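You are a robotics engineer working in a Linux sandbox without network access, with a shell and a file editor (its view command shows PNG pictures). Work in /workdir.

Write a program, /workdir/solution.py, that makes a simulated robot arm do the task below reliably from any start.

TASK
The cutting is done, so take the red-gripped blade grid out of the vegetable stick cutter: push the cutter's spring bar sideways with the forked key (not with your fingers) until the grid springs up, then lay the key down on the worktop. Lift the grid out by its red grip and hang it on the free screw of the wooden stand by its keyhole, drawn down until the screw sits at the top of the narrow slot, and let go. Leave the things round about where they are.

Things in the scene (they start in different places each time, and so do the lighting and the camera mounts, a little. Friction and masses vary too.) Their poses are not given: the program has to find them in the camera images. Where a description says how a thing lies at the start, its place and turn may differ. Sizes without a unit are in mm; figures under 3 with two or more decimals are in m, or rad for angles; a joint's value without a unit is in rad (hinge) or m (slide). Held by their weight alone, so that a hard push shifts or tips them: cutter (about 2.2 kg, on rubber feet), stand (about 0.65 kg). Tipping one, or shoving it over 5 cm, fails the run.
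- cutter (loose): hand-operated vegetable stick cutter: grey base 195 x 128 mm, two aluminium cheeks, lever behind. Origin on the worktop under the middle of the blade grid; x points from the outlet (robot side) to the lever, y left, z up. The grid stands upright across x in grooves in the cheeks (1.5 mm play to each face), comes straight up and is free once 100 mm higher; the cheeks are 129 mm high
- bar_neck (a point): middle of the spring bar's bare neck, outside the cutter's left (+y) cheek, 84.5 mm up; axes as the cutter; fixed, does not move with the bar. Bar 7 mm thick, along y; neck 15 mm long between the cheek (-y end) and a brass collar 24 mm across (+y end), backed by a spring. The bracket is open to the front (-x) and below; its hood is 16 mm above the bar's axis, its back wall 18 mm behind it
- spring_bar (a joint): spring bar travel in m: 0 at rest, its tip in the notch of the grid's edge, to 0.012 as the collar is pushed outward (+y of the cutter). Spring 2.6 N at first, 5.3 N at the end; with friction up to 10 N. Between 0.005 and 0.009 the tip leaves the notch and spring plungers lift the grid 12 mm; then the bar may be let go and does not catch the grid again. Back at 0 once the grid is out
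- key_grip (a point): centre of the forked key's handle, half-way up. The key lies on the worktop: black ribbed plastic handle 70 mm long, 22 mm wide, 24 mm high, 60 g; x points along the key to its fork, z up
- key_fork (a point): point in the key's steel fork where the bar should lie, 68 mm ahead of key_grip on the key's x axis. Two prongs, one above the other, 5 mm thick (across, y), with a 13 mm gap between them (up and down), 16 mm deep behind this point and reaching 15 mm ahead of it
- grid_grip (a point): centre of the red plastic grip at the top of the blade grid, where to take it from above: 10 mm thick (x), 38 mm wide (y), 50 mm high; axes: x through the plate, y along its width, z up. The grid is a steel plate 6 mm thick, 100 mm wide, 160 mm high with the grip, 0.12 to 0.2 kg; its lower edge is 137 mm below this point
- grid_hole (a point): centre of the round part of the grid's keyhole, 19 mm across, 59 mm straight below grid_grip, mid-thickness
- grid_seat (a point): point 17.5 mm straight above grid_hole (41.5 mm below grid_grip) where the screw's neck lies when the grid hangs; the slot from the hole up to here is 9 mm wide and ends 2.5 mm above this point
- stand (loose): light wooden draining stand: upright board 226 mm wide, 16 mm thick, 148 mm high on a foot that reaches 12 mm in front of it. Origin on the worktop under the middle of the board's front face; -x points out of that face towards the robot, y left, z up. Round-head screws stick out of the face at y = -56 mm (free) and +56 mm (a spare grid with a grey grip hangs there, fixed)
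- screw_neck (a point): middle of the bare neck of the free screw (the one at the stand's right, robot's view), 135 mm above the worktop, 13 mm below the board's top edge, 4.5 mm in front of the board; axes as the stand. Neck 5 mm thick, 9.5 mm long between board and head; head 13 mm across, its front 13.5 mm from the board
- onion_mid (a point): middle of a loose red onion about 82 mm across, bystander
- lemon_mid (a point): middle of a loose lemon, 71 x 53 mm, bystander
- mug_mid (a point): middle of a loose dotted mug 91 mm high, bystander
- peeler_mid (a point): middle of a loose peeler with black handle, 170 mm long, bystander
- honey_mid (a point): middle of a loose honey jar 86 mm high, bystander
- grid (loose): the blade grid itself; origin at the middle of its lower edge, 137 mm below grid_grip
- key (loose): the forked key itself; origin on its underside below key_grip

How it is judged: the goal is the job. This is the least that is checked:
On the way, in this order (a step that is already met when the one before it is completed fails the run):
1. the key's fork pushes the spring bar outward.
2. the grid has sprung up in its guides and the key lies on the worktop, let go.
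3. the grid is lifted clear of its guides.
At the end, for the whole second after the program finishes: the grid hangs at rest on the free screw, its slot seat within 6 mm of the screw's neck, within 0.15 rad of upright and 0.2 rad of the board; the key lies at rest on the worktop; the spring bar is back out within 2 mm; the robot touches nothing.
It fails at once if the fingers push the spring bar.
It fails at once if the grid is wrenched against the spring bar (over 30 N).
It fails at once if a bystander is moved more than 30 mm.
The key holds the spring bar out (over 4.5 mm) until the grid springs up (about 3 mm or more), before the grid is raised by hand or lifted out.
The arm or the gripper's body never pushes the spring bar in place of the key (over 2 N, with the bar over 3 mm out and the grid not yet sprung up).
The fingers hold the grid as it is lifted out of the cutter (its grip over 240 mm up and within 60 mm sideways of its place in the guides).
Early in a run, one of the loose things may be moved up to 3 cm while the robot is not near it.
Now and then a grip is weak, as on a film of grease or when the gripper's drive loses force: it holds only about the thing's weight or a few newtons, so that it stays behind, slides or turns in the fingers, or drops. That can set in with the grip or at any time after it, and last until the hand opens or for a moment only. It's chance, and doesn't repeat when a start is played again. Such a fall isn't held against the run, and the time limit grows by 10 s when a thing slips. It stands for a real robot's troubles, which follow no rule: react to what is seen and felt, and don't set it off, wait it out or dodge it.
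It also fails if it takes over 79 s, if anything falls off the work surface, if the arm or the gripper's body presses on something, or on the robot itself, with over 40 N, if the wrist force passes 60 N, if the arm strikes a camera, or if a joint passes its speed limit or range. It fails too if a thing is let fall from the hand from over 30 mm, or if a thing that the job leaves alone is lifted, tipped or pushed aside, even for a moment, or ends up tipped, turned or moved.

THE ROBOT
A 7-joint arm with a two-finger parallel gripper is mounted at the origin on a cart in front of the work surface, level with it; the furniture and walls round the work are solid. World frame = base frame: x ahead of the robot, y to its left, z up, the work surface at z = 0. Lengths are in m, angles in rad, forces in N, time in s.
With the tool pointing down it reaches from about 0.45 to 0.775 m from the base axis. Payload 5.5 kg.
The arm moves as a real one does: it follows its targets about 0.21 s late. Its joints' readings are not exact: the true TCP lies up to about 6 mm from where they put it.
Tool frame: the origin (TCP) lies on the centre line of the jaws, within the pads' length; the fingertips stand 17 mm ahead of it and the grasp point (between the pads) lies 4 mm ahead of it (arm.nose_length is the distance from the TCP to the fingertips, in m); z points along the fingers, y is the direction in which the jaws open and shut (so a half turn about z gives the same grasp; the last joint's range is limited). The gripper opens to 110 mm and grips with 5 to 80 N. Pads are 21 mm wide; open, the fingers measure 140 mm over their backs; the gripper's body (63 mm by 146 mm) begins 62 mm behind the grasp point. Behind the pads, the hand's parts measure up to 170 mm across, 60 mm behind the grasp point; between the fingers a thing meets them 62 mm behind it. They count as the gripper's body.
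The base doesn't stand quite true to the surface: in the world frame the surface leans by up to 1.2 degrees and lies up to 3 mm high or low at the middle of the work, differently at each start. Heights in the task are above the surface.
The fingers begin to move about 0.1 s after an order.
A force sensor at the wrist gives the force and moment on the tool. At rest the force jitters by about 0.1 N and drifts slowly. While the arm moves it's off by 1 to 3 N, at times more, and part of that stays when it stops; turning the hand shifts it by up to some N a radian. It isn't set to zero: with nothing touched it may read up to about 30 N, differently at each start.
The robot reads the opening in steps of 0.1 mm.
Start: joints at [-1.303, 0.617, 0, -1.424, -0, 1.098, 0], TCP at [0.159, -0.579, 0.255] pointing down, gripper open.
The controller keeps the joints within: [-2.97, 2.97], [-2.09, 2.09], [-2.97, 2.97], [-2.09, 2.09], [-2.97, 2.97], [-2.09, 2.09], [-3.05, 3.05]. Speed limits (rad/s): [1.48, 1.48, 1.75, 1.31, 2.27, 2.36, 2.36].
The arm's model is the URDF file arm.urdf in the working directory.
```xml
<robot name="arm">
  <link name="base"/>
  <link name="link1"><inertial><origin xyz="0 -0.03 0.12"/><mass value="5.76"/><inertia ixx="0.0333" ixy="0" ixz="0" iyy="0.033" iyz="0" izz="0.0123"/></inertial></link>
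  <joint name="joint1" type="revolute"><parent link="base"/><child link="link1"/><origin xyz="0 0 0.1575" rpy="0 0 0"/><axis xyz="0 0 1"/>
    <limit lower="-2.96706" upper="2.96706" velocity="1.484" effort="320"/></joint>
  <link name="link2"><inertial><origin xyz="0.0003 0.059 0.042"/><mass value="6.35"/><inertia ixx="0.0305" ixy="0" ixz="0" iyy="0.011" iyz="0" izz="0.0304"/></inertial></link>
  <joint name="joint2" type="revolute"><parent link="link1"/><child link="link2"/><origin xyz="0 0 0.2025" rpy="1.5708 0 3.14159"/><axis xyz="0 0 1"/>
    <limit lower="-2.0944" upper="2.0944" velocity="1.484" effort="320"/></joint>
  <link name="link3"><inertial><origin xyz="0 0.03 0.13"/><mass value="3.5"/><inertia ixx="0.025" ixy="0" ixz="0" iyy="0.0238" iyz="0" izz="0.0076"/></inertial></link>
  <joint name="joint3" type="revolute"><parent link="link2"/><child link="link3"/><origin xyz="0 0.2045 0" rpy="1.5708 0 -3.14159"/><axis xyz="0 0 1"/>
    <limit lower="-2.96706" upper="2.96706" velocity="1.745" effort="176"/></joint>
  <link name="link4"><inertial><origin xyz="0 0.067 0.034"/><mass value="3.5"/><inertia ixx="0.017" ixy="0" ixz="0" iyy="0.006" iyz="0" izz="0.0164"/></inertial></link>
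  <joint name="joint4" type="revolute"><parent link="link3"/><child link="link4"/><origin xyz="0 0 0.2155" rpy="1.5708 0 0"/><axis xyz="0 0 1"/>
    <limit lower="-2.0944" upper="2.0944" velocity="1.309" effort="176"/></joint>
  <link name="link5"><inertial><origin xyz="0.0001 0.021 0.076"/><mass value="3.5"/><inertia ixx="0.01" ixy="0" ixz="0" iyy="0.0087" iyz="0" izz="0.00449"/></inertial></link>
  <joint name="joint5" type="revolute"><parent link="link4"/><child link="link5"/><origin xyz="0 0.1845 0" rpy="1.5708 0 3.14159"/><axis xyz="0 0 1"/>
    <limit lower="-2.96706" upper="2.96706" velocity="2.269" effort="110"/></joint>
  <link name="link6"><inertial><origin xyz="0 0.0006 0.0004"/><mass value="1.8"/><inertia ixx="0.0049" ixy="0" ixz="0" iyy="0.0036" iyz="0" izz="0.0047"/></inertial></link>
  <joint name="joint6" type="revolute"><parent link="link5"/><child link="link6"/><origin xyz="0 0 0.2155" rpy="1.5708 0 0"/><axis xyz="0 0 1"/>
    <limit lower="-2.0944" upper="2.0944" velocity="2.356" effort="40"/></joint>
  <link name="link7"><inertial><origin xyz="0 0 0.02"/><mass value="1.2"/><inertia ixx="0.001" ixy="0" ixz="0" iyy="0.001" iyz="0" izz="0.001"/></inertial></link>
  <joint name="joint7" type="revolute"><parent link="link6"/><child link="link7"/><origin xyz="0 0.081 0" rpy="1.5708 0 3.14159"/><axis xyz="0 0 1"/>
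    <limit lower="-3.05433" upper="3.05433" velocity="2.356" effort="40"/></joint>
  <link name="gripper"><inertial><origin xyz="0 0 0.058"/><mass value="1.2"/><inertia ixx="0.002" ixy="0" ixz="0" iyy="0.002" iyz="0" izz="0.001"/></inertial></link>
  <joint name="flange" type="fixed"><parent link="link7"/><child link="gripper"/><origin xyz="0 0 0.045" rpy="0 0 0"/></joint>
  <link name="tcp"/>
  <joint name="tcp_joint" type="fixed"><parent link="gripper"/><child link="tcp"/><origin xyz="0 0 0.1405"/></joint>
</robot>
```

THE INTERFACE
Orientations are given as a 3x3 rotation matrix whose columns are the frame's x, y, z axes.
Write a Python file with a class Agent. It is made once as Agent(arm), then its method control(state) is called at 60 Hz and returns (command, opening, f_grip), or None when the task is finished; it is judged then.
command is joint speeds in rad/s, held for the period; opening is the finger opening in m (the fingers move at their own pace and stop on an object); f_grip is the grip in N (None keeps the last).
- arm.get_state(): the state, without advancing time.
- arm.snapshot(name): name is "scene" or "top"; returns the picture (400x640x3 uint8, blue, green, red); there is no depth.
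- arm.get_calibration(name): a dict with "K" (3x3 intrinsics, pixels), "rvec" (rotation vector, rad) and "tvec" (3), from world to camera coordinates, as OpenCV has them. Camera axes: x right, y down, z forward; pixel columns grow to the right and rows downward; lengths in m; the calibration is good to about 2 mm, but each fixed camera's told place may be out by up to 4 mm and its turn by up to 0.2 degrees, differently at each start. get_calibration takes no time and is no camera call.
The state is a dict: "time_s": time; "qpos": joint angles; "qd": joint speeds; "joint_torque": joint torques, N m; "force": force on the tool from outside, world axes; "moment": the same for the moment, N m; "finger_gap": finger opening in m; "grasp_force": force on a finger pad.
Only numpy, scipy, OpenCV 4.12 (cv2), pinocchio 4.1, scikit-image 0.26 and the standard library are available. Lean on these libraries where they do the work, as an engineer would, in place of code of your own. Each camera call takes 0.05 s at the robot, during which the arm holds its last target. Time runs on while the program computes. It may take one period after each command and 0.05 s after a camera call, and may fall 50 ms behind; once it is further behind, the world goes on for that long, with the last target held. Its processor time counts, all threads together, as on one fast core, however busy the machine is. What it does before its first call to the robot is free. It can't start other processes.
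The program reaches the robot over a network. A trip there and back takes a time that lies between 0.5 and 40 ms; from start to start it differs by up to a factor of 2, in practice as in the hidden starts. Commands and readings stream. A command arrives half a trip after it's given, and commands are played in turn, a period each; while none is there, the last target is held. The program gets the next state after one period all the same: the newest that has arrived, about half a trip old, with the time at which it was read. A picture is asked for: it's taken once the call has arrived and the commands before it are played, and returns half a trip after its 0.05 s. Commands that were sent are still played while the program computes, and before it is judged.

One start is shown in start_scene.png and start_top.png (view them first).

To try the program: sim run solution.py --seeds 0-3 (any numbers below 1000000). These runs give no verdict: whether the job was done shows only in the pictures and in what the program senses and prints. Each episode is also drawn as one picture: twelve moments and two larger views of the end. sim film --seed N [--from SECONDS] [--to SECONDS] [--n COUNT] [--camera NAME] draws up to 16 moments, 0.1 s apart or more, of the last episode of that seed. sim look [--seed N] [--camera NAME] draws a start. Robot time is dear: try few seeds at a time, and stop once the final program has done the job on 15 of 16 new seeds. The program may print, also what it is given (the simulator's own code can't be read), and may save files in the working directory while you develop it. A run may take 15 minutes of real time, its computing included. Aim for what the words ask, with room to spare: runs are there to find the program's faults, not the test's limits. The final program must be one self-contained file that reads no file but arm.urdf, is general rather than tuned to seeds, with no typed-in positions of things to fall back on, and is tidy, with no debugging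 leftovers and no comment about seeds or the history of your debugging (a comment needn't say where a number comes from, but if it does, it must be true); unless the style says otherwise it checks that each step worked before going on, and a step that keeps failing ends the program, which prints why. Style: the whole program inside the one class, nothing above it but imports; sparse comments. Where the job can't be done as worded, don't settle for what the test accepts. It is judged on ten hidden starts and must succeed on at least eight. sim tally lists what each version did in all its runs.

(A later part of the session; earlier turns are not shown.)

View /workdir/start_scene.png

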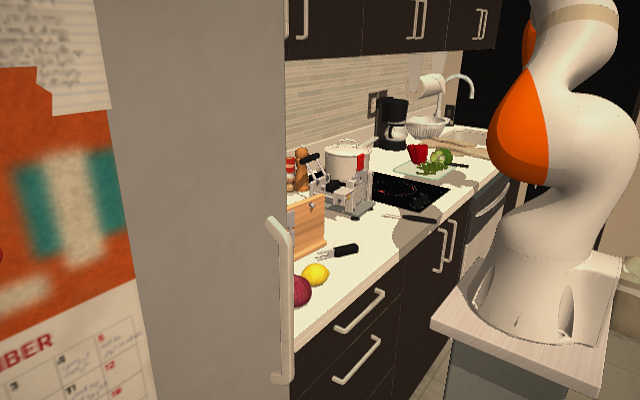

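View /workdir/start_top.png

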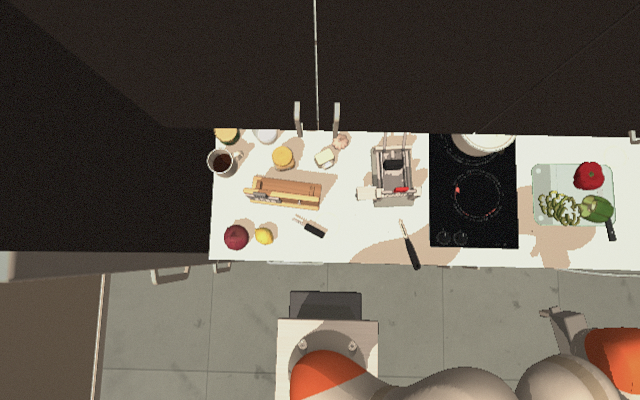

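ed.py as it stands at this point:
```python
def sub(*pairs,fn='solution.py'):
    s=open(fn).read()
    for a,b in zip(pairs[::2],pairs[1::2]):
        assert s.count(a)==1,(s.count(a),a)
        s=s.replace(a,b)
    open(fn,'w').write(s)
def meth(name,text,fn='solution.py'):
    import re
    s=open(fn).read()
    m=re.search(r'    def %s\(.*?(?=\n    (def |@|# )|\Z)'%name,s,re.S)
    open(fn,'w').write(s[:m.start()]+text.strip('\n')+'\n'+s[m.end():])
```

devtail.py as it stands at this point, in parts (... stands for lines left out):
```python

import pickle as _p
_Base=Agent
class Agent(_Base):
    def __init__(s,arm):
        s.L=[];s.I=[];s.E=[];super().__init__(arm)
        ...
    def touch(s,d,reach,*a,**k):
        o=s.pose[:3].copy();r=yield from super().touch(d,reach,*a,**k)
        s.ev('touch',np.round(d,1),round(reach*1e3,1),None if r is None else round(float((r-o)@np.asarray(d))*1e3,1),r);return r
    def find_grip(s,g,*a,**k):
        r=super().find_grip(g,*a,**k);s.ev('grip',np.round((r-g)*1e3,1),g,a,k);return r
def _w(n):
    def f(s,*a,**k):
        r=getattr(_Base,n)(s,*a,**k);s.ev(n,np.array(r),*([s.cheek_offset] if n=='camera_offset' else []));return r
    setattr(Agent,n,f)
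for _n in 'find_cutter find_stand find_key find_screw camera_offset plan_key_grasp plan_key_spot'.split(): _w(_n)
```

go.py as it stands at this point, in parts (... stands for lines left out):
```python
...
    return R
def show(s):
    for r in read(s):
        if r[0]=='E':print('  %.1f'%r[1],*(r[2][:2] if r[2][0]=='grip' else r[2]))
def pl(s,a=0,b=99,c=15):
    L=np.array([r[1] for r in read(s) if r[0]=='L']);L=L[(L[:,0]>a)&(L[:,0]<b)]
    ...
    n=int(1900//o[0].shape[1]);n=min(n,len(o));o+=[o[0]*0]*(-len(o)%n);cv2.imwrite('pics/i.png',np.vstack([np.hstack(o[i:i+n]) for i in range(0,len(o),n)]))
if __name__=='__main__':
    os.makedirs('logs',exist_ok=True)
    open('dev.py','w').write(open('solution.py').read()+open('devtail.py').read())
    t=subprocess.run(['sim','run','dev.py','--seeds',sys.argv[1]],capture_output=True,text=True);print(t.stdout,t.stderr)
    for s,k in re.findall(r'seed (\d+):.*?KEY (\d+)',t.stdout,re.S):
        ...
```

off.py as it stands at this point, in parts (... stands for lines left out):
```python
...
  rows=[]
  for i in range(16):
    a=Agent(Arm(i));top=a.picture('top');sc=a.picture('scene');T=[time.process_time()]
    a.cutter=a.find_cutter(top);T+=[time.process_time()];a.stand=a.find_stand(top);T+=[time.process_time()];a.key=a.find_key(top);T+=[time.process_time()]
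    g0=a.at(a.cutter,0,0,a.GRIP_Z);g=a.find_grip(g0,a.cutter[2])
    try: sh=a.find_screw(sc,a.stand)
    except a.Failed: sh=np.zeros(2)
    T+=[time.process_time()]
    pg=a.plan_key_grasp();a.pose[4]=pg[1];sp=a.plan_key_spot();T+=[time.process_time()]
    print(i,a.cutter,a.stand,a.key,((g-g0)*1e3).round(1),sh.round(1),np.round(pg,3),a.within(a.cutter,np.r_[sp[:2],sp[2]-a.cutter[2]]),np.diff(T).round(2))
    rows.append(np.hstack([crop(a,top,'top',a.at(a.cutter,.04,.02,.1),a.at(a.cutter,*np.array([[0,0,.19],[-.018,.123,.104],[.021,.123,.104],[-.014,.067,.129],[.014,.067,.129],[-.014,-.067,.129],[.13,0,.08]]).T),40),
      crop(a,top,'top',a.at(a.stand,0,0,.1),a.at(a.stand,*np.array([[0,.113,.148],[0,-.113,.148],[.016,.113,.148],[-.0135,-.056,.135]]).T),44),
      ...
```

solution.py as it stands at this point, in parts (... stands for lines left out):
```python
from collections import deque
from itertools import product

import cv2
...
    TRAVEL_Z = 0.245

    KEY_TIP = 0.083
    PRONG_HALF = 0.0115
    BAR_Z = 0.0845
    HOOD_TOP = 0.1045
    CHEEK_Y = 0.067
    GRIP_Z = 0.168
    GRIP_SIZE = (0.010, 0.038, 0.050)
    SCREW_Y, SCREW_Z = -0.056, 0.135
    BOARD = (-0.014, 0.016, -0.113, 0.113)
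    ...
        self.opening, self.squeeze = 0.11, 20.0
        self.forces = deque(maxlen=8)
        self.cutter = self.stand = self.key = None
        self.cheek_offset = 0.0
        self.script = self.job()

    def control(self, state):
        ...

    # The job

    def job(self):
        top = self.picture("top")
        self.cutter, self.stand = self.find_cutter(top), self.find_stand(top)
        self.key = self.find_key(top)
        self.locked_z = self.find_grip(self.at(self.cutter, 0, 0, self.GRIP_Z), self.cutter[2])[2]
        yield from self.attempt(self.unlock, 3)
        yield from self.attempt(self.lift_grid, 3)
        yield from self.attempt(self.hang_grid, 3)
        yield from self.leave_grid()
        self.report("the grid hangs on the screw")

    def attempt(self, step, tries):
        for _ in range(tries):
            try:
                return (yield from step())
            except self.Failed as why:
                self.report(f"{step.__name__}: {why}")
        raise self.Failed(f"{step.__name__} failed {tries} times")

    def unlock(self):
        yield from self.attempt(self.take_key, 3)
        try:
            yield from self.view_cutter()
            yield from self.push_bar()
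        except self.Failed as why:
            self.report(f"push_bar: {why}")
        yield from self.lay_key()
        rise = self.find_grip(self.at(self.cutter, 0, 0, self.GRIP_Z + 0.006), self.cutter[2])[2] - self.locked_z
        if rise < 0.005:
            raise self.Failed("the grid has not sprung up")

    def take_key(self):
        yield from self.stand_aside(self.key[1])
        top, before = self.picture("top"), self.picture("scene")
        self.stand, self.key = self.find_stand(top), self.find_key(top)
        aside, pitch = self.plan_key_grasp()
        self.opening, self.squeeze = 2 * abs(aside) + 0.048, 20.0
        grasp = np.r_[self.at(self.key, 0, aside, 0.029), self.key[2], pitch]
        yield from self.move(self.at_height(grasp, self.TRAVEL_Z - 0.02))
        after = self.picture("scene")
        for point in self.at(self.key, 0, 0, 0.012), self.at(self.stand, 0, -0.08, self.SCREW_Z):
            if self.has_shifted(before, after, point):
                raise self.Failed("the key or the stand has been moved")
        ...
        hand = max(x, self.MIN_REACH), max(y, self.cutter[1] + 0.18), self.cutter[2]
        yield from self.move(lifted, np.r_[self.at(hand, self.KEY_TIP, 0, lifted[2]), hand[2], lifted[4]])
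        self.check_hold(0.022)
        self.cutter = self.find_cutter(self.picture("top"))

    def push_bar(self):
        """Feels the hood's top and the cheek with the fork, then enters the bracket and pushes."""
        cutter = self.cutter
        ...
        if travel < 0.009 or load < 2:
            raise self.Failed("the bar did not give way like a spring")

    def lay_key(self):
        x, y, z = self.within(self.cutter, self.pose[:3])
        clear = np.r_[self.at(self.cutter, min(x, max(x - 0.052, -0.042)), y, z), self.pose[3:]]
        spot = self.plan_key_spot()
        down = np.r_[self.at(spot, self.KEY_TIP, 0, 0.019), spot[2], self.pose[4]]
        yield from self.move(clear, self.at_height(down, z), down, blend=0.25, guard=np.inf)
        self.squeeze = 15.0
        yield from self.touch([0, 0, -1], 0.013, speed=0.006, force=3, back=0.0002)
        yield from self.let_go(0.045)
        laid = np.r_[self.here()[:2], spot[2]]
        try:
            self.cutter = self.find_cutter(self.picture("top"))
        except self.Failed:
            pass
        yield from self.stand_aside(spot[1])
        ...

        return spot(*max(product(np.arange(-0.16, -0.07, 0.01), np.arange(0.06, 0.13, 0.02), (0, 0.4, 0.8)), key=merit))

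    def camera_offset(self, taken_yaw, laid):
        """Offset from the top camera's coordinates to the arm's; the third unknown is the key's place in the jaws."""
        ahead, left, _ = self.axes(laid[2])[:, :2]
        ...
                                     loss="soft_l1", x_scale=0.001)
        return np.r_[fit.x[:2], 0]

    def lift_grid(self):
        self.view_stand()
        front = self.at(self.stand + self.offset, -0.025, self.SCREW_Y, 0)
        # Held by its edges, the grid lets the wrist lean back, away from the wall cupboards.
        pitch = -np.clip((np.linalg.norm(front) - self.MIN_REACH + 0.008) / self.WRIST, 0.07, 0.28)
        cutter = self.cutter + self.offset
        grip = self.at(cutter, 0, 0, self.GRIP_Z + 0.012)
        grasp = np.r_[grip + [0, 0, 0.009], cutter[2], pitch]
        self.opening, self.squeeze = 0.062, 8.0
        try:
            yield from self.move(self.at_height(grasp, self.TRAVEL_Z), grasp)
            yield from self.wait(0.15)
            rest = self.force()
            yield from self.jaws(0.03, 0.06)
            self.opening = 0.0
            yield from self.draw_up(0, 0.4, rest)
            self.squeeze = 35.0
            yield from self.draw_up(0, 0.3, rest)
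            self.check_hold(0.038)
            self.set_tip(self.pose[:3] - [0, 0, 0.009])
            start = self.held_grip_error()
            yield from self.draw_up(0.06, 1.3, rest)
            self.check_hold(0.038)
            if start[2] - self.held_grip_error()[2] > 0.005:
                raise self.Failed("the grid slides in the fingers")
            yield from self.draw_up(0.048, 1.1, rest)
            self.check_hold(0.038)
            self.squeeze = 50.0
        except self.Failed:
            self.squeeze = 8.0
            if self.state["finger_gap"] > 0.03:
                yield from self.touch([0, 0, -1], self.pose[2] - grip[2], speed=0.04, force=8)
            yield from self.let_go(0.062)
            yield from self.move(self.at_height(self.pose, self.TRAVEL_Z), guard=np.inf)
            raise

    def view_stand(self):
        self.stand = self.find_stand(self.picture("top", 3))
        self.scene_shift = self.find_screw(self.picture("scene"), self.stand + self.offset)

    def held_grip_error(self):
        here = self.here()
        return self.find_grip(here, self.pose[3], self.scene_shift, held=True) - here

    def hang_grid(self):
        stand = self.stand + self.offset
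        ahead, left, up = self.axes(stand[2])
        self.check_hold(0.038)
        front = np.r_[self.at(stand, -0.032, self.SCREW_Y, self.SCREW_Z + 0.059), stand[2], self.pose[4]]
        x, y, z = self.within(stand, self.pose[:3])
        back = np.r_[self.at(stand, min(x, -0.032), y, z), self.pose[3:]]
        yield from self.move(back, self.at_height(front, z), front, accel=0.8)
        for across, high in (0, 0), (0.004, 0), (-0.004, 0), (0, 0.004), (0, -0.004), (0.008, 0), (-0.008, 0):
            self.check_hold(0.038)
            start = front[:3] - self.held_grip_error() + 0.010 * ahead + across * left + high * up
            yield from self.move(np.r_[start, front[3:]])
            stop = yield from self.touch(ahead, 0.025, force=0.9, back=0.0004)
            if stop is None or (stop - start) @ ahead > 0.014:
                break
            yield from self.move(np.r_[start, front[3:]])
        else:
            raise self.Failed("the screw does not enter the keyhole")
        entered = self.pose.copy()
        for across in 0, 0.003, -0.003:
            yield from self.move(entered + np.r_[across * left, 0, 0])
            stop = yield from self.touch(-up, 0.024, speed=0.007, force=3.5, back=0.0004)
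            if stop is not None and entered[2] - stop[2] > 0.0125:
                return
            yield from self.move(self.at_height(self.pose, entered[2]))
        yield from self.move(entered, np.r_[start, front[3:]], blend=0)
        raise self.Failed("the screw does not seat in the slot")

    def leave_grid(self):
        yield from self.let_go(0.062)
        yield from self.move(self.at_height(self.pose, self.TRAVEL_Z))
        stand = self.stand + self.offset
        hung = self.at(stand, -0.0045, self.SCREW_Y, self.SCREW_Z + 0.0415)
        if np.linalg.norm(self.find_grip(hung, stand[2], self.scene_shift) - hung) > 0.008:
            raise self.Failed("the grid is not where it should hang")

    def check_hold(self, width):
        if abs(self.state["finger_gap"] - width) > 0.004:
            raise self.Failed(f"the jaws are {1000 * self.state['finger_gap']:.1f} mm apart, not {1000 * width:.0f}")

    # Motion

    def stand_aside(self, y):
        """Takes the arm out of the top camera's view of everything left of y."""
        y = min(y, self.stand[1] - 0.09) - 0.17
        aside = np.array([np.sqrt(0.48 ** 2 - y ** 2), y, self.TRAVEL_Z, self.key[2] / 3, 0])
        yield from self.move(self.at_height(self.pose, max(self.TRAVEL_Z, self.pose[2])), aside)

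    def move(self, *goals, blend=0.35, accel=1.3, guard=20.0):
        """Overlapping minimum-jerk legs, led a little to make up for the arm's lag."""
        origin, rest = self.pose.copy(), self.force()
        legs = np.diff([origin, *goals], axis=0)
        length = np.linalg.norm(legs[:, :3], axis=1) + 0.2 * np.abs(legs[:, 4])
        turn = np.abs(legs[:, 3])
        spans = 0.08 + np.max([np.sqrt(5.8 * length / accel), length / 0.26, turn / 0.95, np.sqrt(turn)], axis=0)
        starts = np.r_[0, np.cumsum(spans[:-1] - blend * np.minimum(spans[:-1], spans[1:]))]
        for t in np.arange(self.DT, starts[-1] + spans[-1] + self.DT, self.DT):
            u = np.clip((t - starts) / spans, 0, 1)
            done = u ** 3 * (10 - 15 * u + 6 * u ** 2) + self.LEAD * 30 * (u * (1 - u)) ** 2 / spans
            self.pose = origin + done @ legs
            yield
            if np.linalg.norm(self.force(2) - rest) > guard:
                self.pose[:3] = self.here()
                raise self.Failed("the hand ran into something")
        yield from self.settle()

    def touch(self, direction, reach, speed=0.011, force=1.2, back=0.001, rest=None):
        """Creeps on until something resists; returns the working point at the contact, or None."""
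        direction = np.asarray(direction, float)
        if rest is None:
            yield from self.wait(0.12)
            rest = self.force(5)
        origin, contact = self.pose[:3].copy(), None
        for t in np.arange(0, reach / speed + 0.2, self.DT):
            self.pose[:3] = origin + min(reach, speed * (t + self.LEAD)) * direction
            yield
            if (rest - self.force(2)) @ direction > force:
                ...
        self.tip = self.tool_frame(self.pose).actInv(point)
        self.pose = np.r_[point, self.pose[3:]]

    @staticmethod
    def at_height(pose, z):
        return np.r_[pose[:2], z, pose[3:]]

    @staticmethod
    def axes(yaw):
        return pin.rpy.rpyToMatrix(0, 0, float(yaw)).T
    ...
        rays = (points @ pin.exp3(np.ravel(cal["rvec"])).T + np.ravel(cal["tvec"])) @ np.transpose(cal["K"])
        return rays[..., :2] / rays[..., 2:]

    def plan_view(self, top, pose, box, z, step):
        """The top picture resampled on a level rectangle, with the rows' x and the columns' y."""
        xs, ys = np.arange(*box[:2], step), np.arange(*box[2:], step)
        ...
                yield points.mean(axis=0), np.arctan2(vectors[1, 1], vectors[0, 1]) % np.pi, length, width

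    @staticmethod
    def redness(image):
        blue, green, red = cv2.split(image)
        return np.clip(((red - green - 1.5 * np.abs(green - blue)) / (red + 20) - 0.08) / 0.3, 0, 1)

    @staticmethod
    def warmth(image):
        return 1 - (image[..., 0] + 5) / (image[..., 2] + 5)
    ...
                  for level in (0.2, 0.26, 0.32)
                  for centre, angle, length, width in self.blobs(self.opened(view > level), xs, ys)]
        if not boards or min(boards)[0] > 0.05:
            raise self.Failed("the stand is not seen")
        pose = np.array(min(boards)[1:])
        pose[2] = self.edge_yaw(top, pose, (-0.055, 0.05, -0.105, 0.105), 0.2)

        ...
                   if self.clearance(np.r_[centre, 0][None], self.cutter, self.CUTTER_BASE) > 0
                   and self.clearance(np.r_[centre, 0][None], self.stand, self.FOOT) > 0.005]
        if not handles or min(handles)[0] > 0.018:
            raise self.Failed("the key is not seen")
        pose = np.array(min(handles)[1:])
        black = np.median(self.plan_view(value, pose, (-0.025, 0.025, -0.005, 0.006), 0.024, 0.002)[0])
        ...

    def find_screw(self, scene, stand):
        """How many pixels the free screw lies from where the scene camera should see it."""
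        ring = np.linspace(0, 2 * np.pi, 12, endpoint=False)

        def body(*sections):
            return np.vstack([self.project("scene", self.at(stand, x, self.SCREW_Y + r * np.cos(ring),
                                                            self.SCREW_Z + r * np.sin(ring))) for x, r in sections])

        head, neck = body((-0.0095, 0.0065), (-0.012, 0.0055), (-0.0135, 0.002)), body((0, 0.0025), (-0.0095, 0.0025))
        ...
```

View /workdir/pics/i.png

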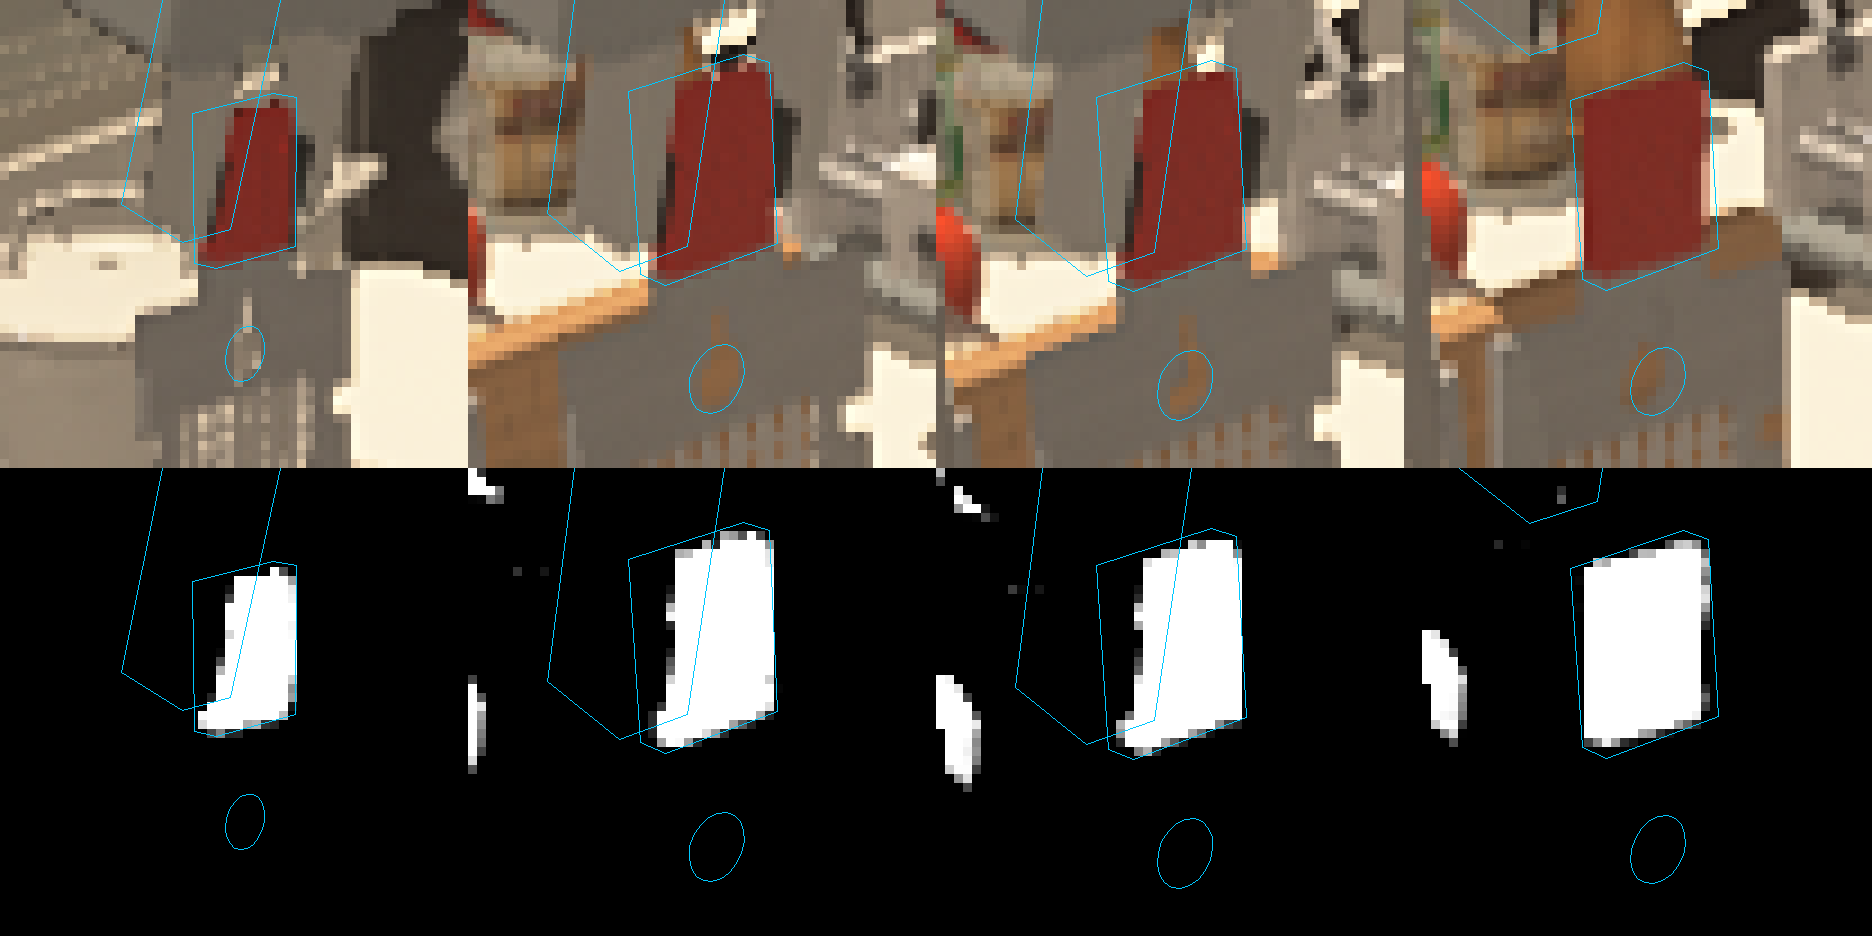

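```bash
cd /workdir; python3 - <<'E'
from ed import *
meth('job','''
    def job(self):
        top = self.picture("top")
        self.cutter, self.stand = self.find_cutter(top, self.GRIP_Z), self.find_stand(top)
        self.key = self.find_key(top)
        grip = self.at(self.cutter, 0, 0, self.GRIP_Z)
        seen = self.find_grip(self.picture("scene"), grip, self.cutter[2])
        self.scene_shift = self.project("scene", seen) - self.project("scene", grip)
        yield from self.attempt(self.unlock, 3)
        yield from self.attempt(self.lift_grid, 3)
        yield from self.attempt(self.hang_grid, 3)
        yield from self.leave_grid()
        self.report("the grid hangs on the screw")
''')
meth('unlock','''
    def unlock(self):
        yield from self.attempt(self.take_key, 4)
        try:
            yield from self.view_cutter()
            yield from self.insert_fork()
            yield from self.push_bar()
        except self.Failed as why:
            self.report(f"using the key: {why}")
        yield from self.lay_key()
        top = self.picture("top")
        yield from self.stand_aside(self.pose[1])
        self.key = self.find_key(self.picture("top"))
        grip = self.find_grip(self.picture("scene"), self.at(self.cutter, 0, 0, self.GRIP_Z + 0.006), self.cutter[2])
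        if grip[2] < self.GRIP_Z + 0.005:
            raise self.Failed("the grid has not sprung up")
        with suppress(self.Failed):
            self.cutter = self.find_cutter(top, grip[2])
        self.stand = self.find_stand(self.picture("top", 2))
        self.scene_shift += self.project("scene", grip) - self.project("scene", grip + self.offset)
        self.sight_screw()
''')
sub('self.cutter = self.find_cutter(self.picture("top"))\n\n    def push_bar','self.cutter = self.find_cutter(self.picture("top"), self.GRIP_Z)\n\n    def push_bar')
meth('push_bar','''
    def insert_fork(self):
        """Feels the hood's top, the cheek and the back wall, which also ties the top camera to the arm."""
        cutter = self.cutter
        ahead, left, up = self.axes(cutter[2])

        def fork(x, y, z):
            return np.r_[self.at(cutter, x, y, z), cutter[2], self.pose[4]]

        yield from self.move(fork(0.005, 0.090, self.pose[2]), fork(0.005, 0.090, self.ON_HOOD + 0.009),
                             accel=0.9, guard=7)
        hood = yield from self.touch(-up, 0.019, speed=0.009)
        if hood is None:
            raise self.Failed("the fork did not feel the hood")
        yield from self.move(fork(0.005, self.CHEEK_Y + 0.015, hood[2] + 0.004))
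        cheek = yield from self.touch(-left, 0.025)
        if cheek is None:
            raise self.Failed("the fork did not feel the cheek")
        y = self.within(cutter, cheek)[1] + 0.005
        z = hood[2] - self.ON_HOOD + self.BAR_Z
        sideways = y - 0.0075 - self.CHEEK_Y
        # The camera's offset also shifted the grasp along the key.
        turn = self.key[2] - cutter[2]
        x = -sideways * np.sin(turn)
        yield from self.move(fork(x - 0.034, y, self.pose[2]), fork(x - 0.034, y, z), blend=0.15)
        if (yield from self.touch(ahead, 0.040, speed=0.025, force=3)) is not None:
            raise self.Failed("the fork is blocked short of the bar")
        wall = yield from self.touch(ahead, 0.026, force=2.5, back=0.003)
        if wall is None:
            raise self.Failed("the fork did not feel the back wall")
        share = 1 - np.cos(turn)
        self.offset = sideways * left + (self.within(cutter, wall)[0] - x - 0.018) * share / (share ** 2 + 0.1) * ahead

    def push_bar(self):
        left = self.axes(self.cutter[2])[1]
        yield from self.wait(0.1)
        neck, rest = self.pose.copy(), self.force(5)
        collar = yield from self.touch(left, 0.009, force=1.5, back=0, rest=rest)
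        if collar is None:
            yield from self.move(neck, guard=np.inf)
            raise self.Failed("the fork did not feel the collar")
        yield from self.touch(left, 0.0122, force=13, back=0, rest=rest)
        yield from self.wait(0.3)
        travel, load = (self.here() - collar) @ left, (rest - self.force()) @ left
        yield from self.move(neck, accel=0.4, guard=np.inf)
        if travel < 0.009 or load < 2:
            raise self.Failed("the bar did not give way like a spring")
''')
meth('lay_key','''
    def lay_key(self):
        x, y, z = self.within(self.cutter, self.pose[:3])
        clear = np.r_[self.at(self.cutter, min(x, max(x - 0.052, -0.042)), y, z), self.pose[3:]]
        if self.state["finger_gap"] > 0.003:
            spot = self.plan_key_spot()
            down = np.r_[self.at(spot, self.KEY_TIP, 0, 0.019), spot[2], self.pose[4]]
            # A light grip gives way, should the key meet the worktop early.
            self.squeeze = 15.0
            yield from self.move(clear, self.at_height(down, z), down, blend=0.25, accel=0.9, guard=np.inf)
            yield from self.touch([0, 0, -1], 0.013, speed=0.006, force=3, back=0.0002)
        yield from self.let_go(0.045)
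''')
s=open('solution.py').read()
a=s.index('    def camera_offset');b=s.index('    def check_hold')
s=s[:a]+'''    def lift_grid(self):
        front = self.at(self.stand + self.offset, -0.025, self.SCREW_Y, 0)
        # Held by its edges, the grid lets the wrist lean back, away from the wall cupboards.
        pitch = -np.clip((np.linalg.norm(front) - self.MIN_REACH + 0.008) / self.WRIST, 0.07, 0.25)
        cutter = self.cutter + self.offset
        grasp = np.r_[self.at(cutter, 0, 0, self.GRIP_Z + 0.017), cutter[2], pitch]
        self.opening, self.squeeze = 0.062, 5.0
        try:
            yield from self.move(self.at_height(grasp, self.TRAVEL_Z), grasp)
            yield from self.wait(0.15)
            rest = self.force()
            yield from self.jaws(0.046, 0.08)
            self.opening = 0.034
            yield from self.draw_up(0, 0.5, rest)
            self.opening, self.squeeze = 0.0, 35.0
            yield from self.draw_up(0, 0.3, rest)
            self.check_hold(0.038)
            self.set_tip(self.pose[:3] - [0, 0, 0.005])
            start = self.held_grip_error()
            yield from self.draw_up(0.065, 1.3, rest)
            self.check_hold(0.038)
            if start[2] - self.held_grip_error()[2] > 0.004:
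                raise self.Failed("the grid slides in the fingers")
            yield from self.draw_up(0.043, 0.9, rest)
            self.check_hold(0.038)
        except self.Failed:
            self.squeeze = 8.0
            if self.state["finger_gap"] > 0.03:
                yield from self.touch([0, 0, -1], self.pose[2] - grasp[2], speed=0.04, force=8)
            yield from self.let_go(0.062)
            yield from self.move(self.at_height(self.pose, self.TRAVEL_Z), guard=np.inf)
            raise
        self.squeeze = 60.0
        sag = start[2] - self.held_grip_error()[2]
        if sag > 0.004:
            yield from self.draw_up(sag, 0.4, rest)

    def sight_screw(self):
        """Anchors the scene camera on the screw; if that is hidden, it stays anchored as it was."""
        try:
            self.scene_shift = self.find_screw(self.picture("scene"), self.stand + self.offset)
        except self.Failed as why:
            self.report(why)

    def held_grip_error(self):
        here = self.here()
        return self.find_grip(self.picture("scene"), here, self.pose[3], held=True) - here

    def hang_grid(self):
        stand = self.stand + self.offset
        self.check_hold(0.038)
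        front = np.r_[self.at(stand, -0.036, self.SCREW_Y - 0.015, self.SCREW_Z + self.HOLE_DROP), stand[2], self.pose[4]]
        x, y, z = self.within(stand, self.pose[:3])
        back = np.r_[self.at(stand, min(x, -0.036), y, z), self.pose[3:]]
        yield from self.move(back, self.at_height(front, z), front, accel=0.9)
        try:
            facing = yield from self.face_screw(stand)
            yield from self.thread_keyhole(stand, facing)
            yield from self.draw_down(stand)
        except self.Failed:
            aside = np.r_[self.at(stand, -0.036, self.SCREW_Y - 0.05, z), front[3:]]
            yield from self.move(self.shifted([-0.025, 0, 0]), accel=0.1)
            yield from self.move(self.at_height(self.pose, z), aside)
            self.sight_screw()
            raise

    def face_screw(self, stand):
        """Touches the screw's head with the plate for depth; the scene camera then gives the other two axes.

        Returns the hand pose at which the keyhole is just about to pass over the head.
        """
        axes = self.axes(stand[2])
        yield from self.move(self.shifted([0.009, 0, 0] - axes @ self.held_grip_error()))
        yield from self.touch(axes[0], 0.018, speed=0.009, force=0.8, back=0.0003)
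        self.check_hold(0.038)
        scene = self.picture("scene")
        hole = self.find_grip(scene, self.here(), stand[2], held=True) - [0, 0, self.HOLE_DROP]
        hole = self.find_keyhole(scene, hole, stand[2])
        miss = axes @ (hole - self.at(stand, -0.0165, self.SCREW_Y, self.SCREW_Z))
        sight = axes @ self.sight_line(hole)
        return self.shifted(sight * miss[0] / sight[0] - miss)

    def thread_keyhole(self, stand, facing):
        axes = self.axes(stand[2])
        for y, z in (0, 0), (3.5, 1.5), (-3.5, -1.5), (1, -4), (-1, 4), (7, 3), (-7, -3):
            start = facing + np.r_[np.array([-3, y, z]) @ axes / 1000, 0, 0]
            yield from self.move(self.shifted([axes[0] @ (start - self.pose)[:3], 0, 0]), start, accel=0.8)
            self.check_hold(0.038)
            stop = yield from self.touch(axes[0], 0.019, speed=0.009, force=1.0, back=0.0004)
            if stop is None or (stop - facing[:3]) @ axes[0] > 0.008:
                return
        raise self.Failed("the screw does not enter the keyhole")

    def draw_down(self, stand):
        entered = self.pose.copy()
        for start in [self.shifted([x, y, 0]) for x, y in ((0, 0), (0.002, 0), (0.002, 0.003), (0.002, -0.003))]:
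            yield from self.move(start)
            stop = yield from self.touch([0, 0, -1], 0.024, speed=0.008, force=2.4, back=0.0003)
            self.check_hold(0.038)
            if stop is None:
                seated = self.pose[2] + self.held_grip_error()[2] > self.HUNG_Z - 0.003
            else:
                seated = entered[2] - stop[2] > 0.0125
            if seated:
                return
            yield from self.move(start, accel=0.3)
        yield from self.move(entered)
        raise self.Failed("the screw does not seat in the slot")

    def leave_grid(self):
        yield from self.let_go(0.062)
        yield from self.move(self.at_height(self.pose, self.TRAVEL_Z))
        stand = self.stand + self.offset
        hung = self.at(stand, -0.006, self.SCREW_Y, self.HUNG_Z)
        miss = self.find_grip(self.picture("scene"), hung, stand[2]) - hung
        if abs(miss[2]) > 0.006 or np.linalg.norm(miss) > 0.015:
            raise self.Failed("the grid is not where it should hang")

'''+s[b:]
open('solution.py','w').write(s)
meth('redness','''
    def redness(image):
        blue, green, red = cv2.split(image)
        return np.clip(((red - green - 2.5 * np.abs(green - blue)) / (red + 20) - 0.06) / 0.26, 0, 1)
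''')
meth('find_cutter','''
    def find_cutter(self, top, grip_z):
        red = self.redness(top)
        view, xs, ys = self.worktop(red, grip_z)
        grips = [(abs(length - 0.042), *centre) for centre, _, length, width in self.blobs(view > 0.6, xs, ys)
                 if 0.034 < length < 0.054 and 0.009 < width < 0.025
                 and (self.cutter is None or np.linalg.norm(centre - self.cutter[:2]) < 0.045)]
        if not grips:
            raise self.Failed("the red grip is not seen from above")
        _, x, y = min(grips)
        yaw = self.edge_yaw(top, (x, y, 0), (-0.005, 0.14, -0.055, 0.06), 0.7)
        grip = self.at((x, y, yaw), *self.corners(self.GRIP_OUTLINE).T) + [0, 0, grip_z]
        shift, _ = self.fit_silhouette(red, lambda v: [self.project("top", grip + np.r_[v, 0] / 1000)], np.zeros(2), 3)
        return np.array([x + shift[0] / 1000, y + shift[1] / 1000, yaw])
''')
meth('find_grip','''
    def find_grip(self, scene, guess, yaw, held=False):
        """The red grip's centre from the scene camera, taking its sideways place as known."""
        axes = self.axes(yaw)
        grip = self.corners(self.GRIP_OUTLINE) @ axes + guess
        hidden = []
        if held:
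            tool = self.fk(self.state["qpos"])
            finger = self.corners((0.029, 0.022, 0.090)) + [0, 0.028, -0.023]
            hidden = [self.in_scene(finger @ tool.rotation.T + tool.translation)]
        change, filled = self.fit_silhouette(self.redness(scene), lambda v: [self.in_scene(grip + v @ axes[::2] / 1000)],
                                             np.zeros(2), 12, hidden)
        if filled < 0.5:
            raise self.Failed("the red grip is not where it is expected")
        return guess + change @ axes[::2] / 1000

    def find_keyhole(self, scene, guess, yaw):
        """Refines the keyhole's centre on the wood that shows through it, where that is clear."""
        axes = self.axes(yaw)
        sight = axes @ self.sight_line(guess)
        # The plate's thickness narrows the opening as seen from the side.
        radii = np.maximum(0.0095 - 0.003 * np.abs(sight[1:] / sight[0]), 0.003)
        rim = guess + self.RING * radii @ axes[1:]
        u, v = np.rint(self.in_scene(guess)).astype(int)
        warm = self.warmth(scene)
        steel, wood = np.percentile(warm[v - 5:v + 6, u - 4:u + 5], (30, 94))
        mask = np.clip((warm - steel) / max(wood - steel, 0.12) * 1.4 - 0.2, 0, 1)
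        change, filled = self.fit_silhouette(mask, lambda c: [self.in_scene(rim + c @ axes[::2] / 1000)], np.zeros(2), 4)
        return guess + change @ axes[::2] / 1000 if filled > 0.5 else guess
''')
sub('''    def plan_view(''','''    def in_scene(self, points):
        return self.project("scene", points) + self.scene_shift

    def sight_line(self, point):
        cal = self.cameras["scene"]
        return point + np.ravel(cal["tvec"]) @ pin.exp3(np.ravel(cal["rvec"]))

    def plan_view(''',
'''    @staticmethod
    def at_height''','''    def shifted(self, step):
        return self.pose + np.r_[step @ self.axes(self.pose[3]), 0, 0]

    @staticmethod
    def at_height''',
'''        ring = np.linspace(0, 2 * np.pi, 12, endpoint=False)

''','',
'''self.project("scene", self.at(stand, x, self.SCREW_Y + r * np.cos(ring),
                                                            self.SCREW_Z + r * np.sin(ring))) for x, r in sections])''',
'''self.in_scene(self.at(stand, x, *(r * self.RING + [self.SCREW_Y, self.SCREW_Z]).T))
                              for x, r in sections])''',
'''is not seen")
        return shift''','''is not seen")
        return self.scene_shift + shift''',
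'''    PRONG_HALF = 0.0115
''','','HOOD_TOP = 0.1045','ON_HOOD = 0.116','GRIP_SIZE = (0.010, 0.038, 0.050)','GRIP_OUTLINE = (0.008, 0.035, 0.048)\n    HOLE_DROP = 0.059',
'    BOARD =','    HUNG_Z = SCREW_Z + 0.0415\n    RING = np.array([(np.cos(a), np.sin(a)) for a in np.arange(12) * np.pi / 6])\n    BOARD =',
'        self.cheek_offset = 0.0\n','        self.offset, self.scene_shift = np.zeros(3), np.zeros(2)\n',
'from itertools','from contextlib import suppress\nfrom itertools')
sub('''def find_grip(s,g,*a,**k):
        r=super().find_grip(g,*a,**k);s.ev('grip',np.round((r-g)*1e3,1),g,a,k);return r''','''def find_grip(s,im,g,*a,**k):
        r=super().find_grip(im,g,*a,**k);s.ev('grip',np.round((r-g)*1e3,1),g,a,s.scene_shift.copy());return r
    def find_keyhole(s,im,g,*a,**k):
        r=super().find_keyhole(im,g,*a,**k);s.ev('hole',np.round((r-g)*1e3,1),g,a,s.scene_shift.copy());return r
    def draw_up(s,*a):
        p=s.pose[:3].copy();yield from super().draw_up(*a);s.ev('draw_up',(s.axes(s.pose[3])@(s.pose[:3]-p)*1e3).round(1))
    def draw_down(s,st):
        if MEASURE:
            p=s.pose.copy();ax=s.axes(st[2])
            for d in(ax[1],-ax[1]):
                yield from s.touch(d,.012,speed=.008,force=.8);yield from s.move(p)
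        yield from super().draw_down(st)
    def push_bar(s):
        if MEASURE:
            p=s.pose.copy()
            for d in(1,-1):
                yield from s.touch([0,0,d],.008,speed=.006);yield from s.move(p)
        yield from super().push_bar()''',' camera_offset plan',' plan','_Base=Agent','_Base=Agent\nMEASURE=1',fn='devtail.py')
sub("r[2][0]=='grip'","r[2][0] in('grip','hole')",fn='go.py')
sub("a.find_cutter(top)","a.find_cutter(top,a.GRIP_Z)","a.find_grip(g0,a.cutter[2])","a.find_grip(sc,g0,a.cutter[2]);a.scene_shift=a.project('scene',g)-a.project('scene',g0)","sh.round(1)","(sh-a.scene_shift).round(1)",fn='off.py')
E
OMP_NUM_THREADS=1 python3 off.py | cut -c1-115 && time python3 go.py 1-3 v
```

```text
0 [ 0.5381 -0.201  -0.225 ] [ 0.5233  0.1826 -0.2026] [ 0.4508 -0.0528  0.811 ] [-10.7   2.5   1.6] [ 0.4 -1. ] [0.
1 [ 0.5616 -0.1952  0.2   ] [0.5337 0.0798 0.0082] [0.429  0.0727 1.2733] [ 1.8  0.4 -1.3] [0.2 0.2] [0.006 0.   ] 
2 [ 0.5672 -0.2068 -0.191 ] [ 0.5199  0.1541 -0.1392] [0.4448 0.0621 1.4655] [-3.1  0.6 -6.9] [-0.  -0.2] [0.025 0.
3 [ 0.5325 -0.1685  0.028 ] [0.5265 0.118  0.0103] [ 0.467  -0.0281  1.6359] [4.1 0.1 0.8] [-0.8  0.8] [0.025 0.   
4 [ 0.5275 -0.1275 -0.178 ] [ 0.5438  0.1652 -0.0237] [0.4243 0.0074 1.1755] [ 7.  -1.3  6.7] [0.1 0.8] [0. 0.] [-0
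5 [ 0.5614 -0.1471 -0.1   ] [ 0.5276  0.1455 -0.1123] [0.4477 0.0253 1.3873] [ 7.9 -0.8 -1. ] [-0.3 -0.7] [0.025 0.
6 [ 0.5169 -0.1653  0.203 ] [ 0.519   0.1385 -0.1194] [ 0.421  -0.0437  1.0882] [2.5 0.5 6. ] [-0.5 -0.1] [0.025 0.
7 [ 0.5116 -0.214  -0.122 ] [ 0.5288  0.1401 -0.0854] [ 0.4535 -0.029   1.3495] [-4.   0.5 -2.2] [-0.1 -0.7] [0.022
8 [ 0.5483 -0.1874  0.131 ] [ 0.4736  0.151  -0.0883] [ 0.4574 -0.0915  1.1967] [4.  0.5 5.2] [-0.5  0.4] [0.025 0.
9 [ 0.5539 -0.1839  0.125 ] [ 0.5325  0.129  -0.1805] [0.4208 0.0627 1.6696] [-7.1 -0.9  0.4] [-0.1  1. ] [0.012 0.
10 [ 0.5474 -0.205  -0.159 ] [ 0.5283  0.1229 -0.0697] [0.4622 0.0446 1.5424] [-2.1  0.3  2.8] [-0.1 -0.3] [0.025 0
11 [ 0.5577 -0.1627 -0.219 ] [ 0.4866  0.19   -0.0006] [ 0.4556 -0.0605  1.2399] [ 4.6 -1.   0.4] [-0.6  2. ] [0. 0
12 [ 0.5121 -0.1315 -0.141 ] [0.5018 0.1838 0.0078] [ 0.4403 -0.0602  0.9349] [-3.2  0.5  9.8] [-0.1  2.2] [0.025 0
13 [ 0.5446 -0.1377 -0.103 ] [0.5007 0.2334 0.1219] [ 0.4406 -0.0013  1.1369] [-6.3  0.7  4. ] [-0.  -0.1] [0. 0.] 
14 [ 0.5259 -0.1997  0.156 ] [ 0.532   0.1518 -0.1749] [0.4543 0.0023 1.2787] [0.7 0.1 4.3] [-0.7  1. ] [0. 0.] [-0
15 [ 0.5078 -0.2106 -0.112 ] [ 0.4963  0.1217 -0.0343] [ 0.4134 -0.081   0.8754] [-6.   0.7 -5.4] [-0.1 -0.8] [0.00
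seed 1: ran (67.95 s)
  peaks (forces smoothed over 0.04 s; joint_speed as a share of its limit): {'wrist_N': 24.26, 'joint_speed': 0.7}
  printed:
    KEY 296766
    13.4 s: using the key: the fork did not feel the hood
    18.6 s: unlock: the grid has not sprung up
    66.6 s: the grid hangs on the screw
seed 2: ran (6.4 s)
  peaks (forces smoothed over 0.04 s; joint_speed as a share of its limit): {'wrist_N': 1.55, 'joint_speed': 0.67}
  printed:
    KEY 433202
    2.4 s: take_key: the stand is not seen
    2.6 s: take_key: the stand is not seen
    2.9 s: take_key: the stand is not seen
    3.1 s: take_key: the stand is not seen
    3.1 s: unlock: take_key failed 4 times
    3.4 s: take_key: the stand is not seen
    3.6 s: take_key: the stand is not seen
    3.8 s: take_key: the stand is not seen
    4.1 s: take_key: the stand is not seen
    4.1 s: unlock: take_key failed 4 times
    4.3 s: take_key: the stand is not seen
    4.5 s: take_key: the stand is not seen
    4.8 s: take_key: the stand is not seen
    5.0 s: take_key: the stand is not seen
    5.0 s: unlock: take_key failed 4 times
    5.0 s: giving up: unlock failed 3 times
seed 3: stopped at 4.66 s: the arm or the gripper's body pressed on something with over 40 N (gripper body/arm wrist3 on cutter_c33) (4.66 s, 0.11 s of it while the program computed)
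  peaks (forces smoothed over 0.04 s; joint_speed as a share of its limit): {'wrist_N': 47.01, 'joint_speed': 0.58}
  printed:
    KEY 359311
seed 1 drawn, picture: /workdir/pics/film_21_1.png
seed 2 drawn, picture: /workdir/pics/film_21_2.png
seed 3 drawn, picture: /workdir/pics/film_21_3.png
3 run
 
seed 1
  0.0 find_cutter [ 0.5617 -0.1953  0.2   ]
  0.0 find_stand [0.5337 0.0797 0.0072]
  0.0 find_key [0.429  0.0727 1.273 ]
  0.0 grip [ 1.8  0.4 -1.4]
  2.1 find_stand [0.5336 0.0797 0.0075]
  2.1 find_key [0.429  0.0727 1.2721]
  2.1 plan_key_grasp [0.0062 0.    ]
  5.9 touch [ 0  0 -1] 5.0 None None
  9.2 find_cutter [ 0.5616 -0.1952  0.203 ]
  13.4 touch [-0. -0. -1.] 19.0 None None
  13.4 REPORT using the key: the fork did not feel the hood
  13.4 plan_key_spot [ 0.4141 -0.1235  0.203 ]
  16.3 touch [ 0  0 -1] 13.0 5.5 [ 0.4956 -0.1068  0.0135]
  18.6 find_key [ 0.3877 -0.1251  0.1889]
  18.6 grip [ 0.1  0.  -6. ]
  18.6 REPORT unlock: the grid has not sprung up
  19.6 find_stand [0.5337 0.0797 0.0068]
  19.6 find_key [ 0.3877 -0.1251  0.1887]
  19.6 plan_key_grasp [0. 0.]
  23.2 touch [ 0  0 -1] 5.0 None None
  25.9 find_cutter [ 0.5615 -0.1949  0.203 ]
  28.8 touch [-0. -0. -1.] 19.0 8.4 [ 0.5483 -0.1058  0.1166]
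  30.9 touch [ 0.2 -1.  -0. ] 25.0 13.9 [ 0.5526 -0.1272  0.1206]
  33.8 touch [1.  0.2 0. ] 40.0 None None
  35.3 touch [1.  0.2 0. ] 26.0 10.4 [ 0.5628 -0.1199  0.0851]
  36.1 touch [0 0 1] 8.0 1.7 [ 0.5599 -0.1205  0.0868]
  37.5 touch [ 0  0 -1] 8.0 4.9 [ 0.5599 -0.1205  0.0802]
  38.6 touch [-0.2  1.   0. ] 9.0 5.4 [ 0.5588 -0.1153  0.085 ]
  39.9 touch [-0.2  1.   0. ] 12.2 None None
  40.9 plan_key_spot [ 0.414  -0.1232  0.203 ]
  43.8 touch [ 0  0 -1] 13.0 5.3 [ 0.4954 -0.1064  0.0137]
  46.1 find_key [ 0.4133 -0.1195  0.1895]
  46.1 grip [-1.4 -0.3  6.1]
  46.1 find_cutter [ 0.5619 -0.198   0.206 ]
  46.1 find_stand [0.5337 0.0797 0.0082]
  46.1 find_screw [-0.6683  0.7285]
  48.8 draw_up [-0. -0.  0.]
  49.1 draw_up [0. 0. 0.]
  49.1 grip [-0.4 -0.1  1.3]
  50.8 draw_up [-0.  -0.1 65. ]
  50.8 grip [-0.2 -0.   0.6]
  52.0 draw_up [ 0.  0. 43.]
  52.0 grip [-0.2 -0.   0.2]
  54.4 grip [0.7 0.  1.8]
  56.4 touch [1. 0. 0.] 18.0 10.5 [0.5175 0.0072 0.1921]
  56.4 grip [0.3 0.  1.6]
  56.4 hole [-0.  -0.   2.1]
  59.4 touch [1. 0. 0.] 19.0 16.2 [0.5303 0.0226 0.1904]
  60.7 touch [-0.  1.  0.] 12.0 7.1 [0.5298 0.0297 0.1903]
  62.4 touch [ 0. -1. -0.] 12.0 7.0 [0.5299 0.0156 0.1903]
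  65.4 touch [ 0  0 -1] 24.0 17.7 [0.5299 0.0226 0.1727]
  66.6 grip [ 3.3  0.  -2.5]
  66.6 REPORT the grid hangs on the screw
seed 2
  0.0 find_cutter [ 0.5673 -0.2069 -0.191 ]
  0.0 find_stand [ 0.52    0.1541 -0.14  ]
  0.0 find_key [0.4448 0.0621 1.465 ]
  0.0 grip [-3.1  0.6 -7. ]
  2.4 REPORT take_key: the stand is not seen
  2.6 REPORT take_key: the stand is not seen
  2.9 REPORT take_key: the stand is not seen
  3.1 REPORT take_key: the stand is not seen
  3.1 REPORT unlock: take_key failed 4 times
  3.4 REPORT take_key: the stand is not seen
  3.6 REPORT take_key: the stand is not seen
  3.8 REPORT take_key: the stand is not seen
  4.1 REPORT take_key: the stand is not seen
  4.1 REPORT unlock: take_key failed 4 times
  4.3 REPORT take_key: the stand is not seen
  4.5 REPORT take_key: the stand is not seen
  4.8 REPORT take_key: the stand is not seen
  5.0 REPORT take_key: the stand is not seen
  5.0 REPORT unlock: take_key failed 4 times
  5.0 REPORT giving up: unlock failed 3 times
seed 3
  0.0 find_cutter [ 0.5324 -0.1681  0.028 ]
  0.0 find_stand [0.5263 0.1182 0.0105]
  0.0 find_key [ 0.467  -0.0282  1.6359]
  0.0 grip [3.9 0.1 0.9]
  2.3 find_stand [0.5266 0.1182 0.0116]
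  2.3 find_key [ 0.467  -0.0281  1.6354]
  2.3 plan_key_grasp [0.0248 0.    ]

real	1m46.747s
user	0m0.468s
sys	0m0.048s
```

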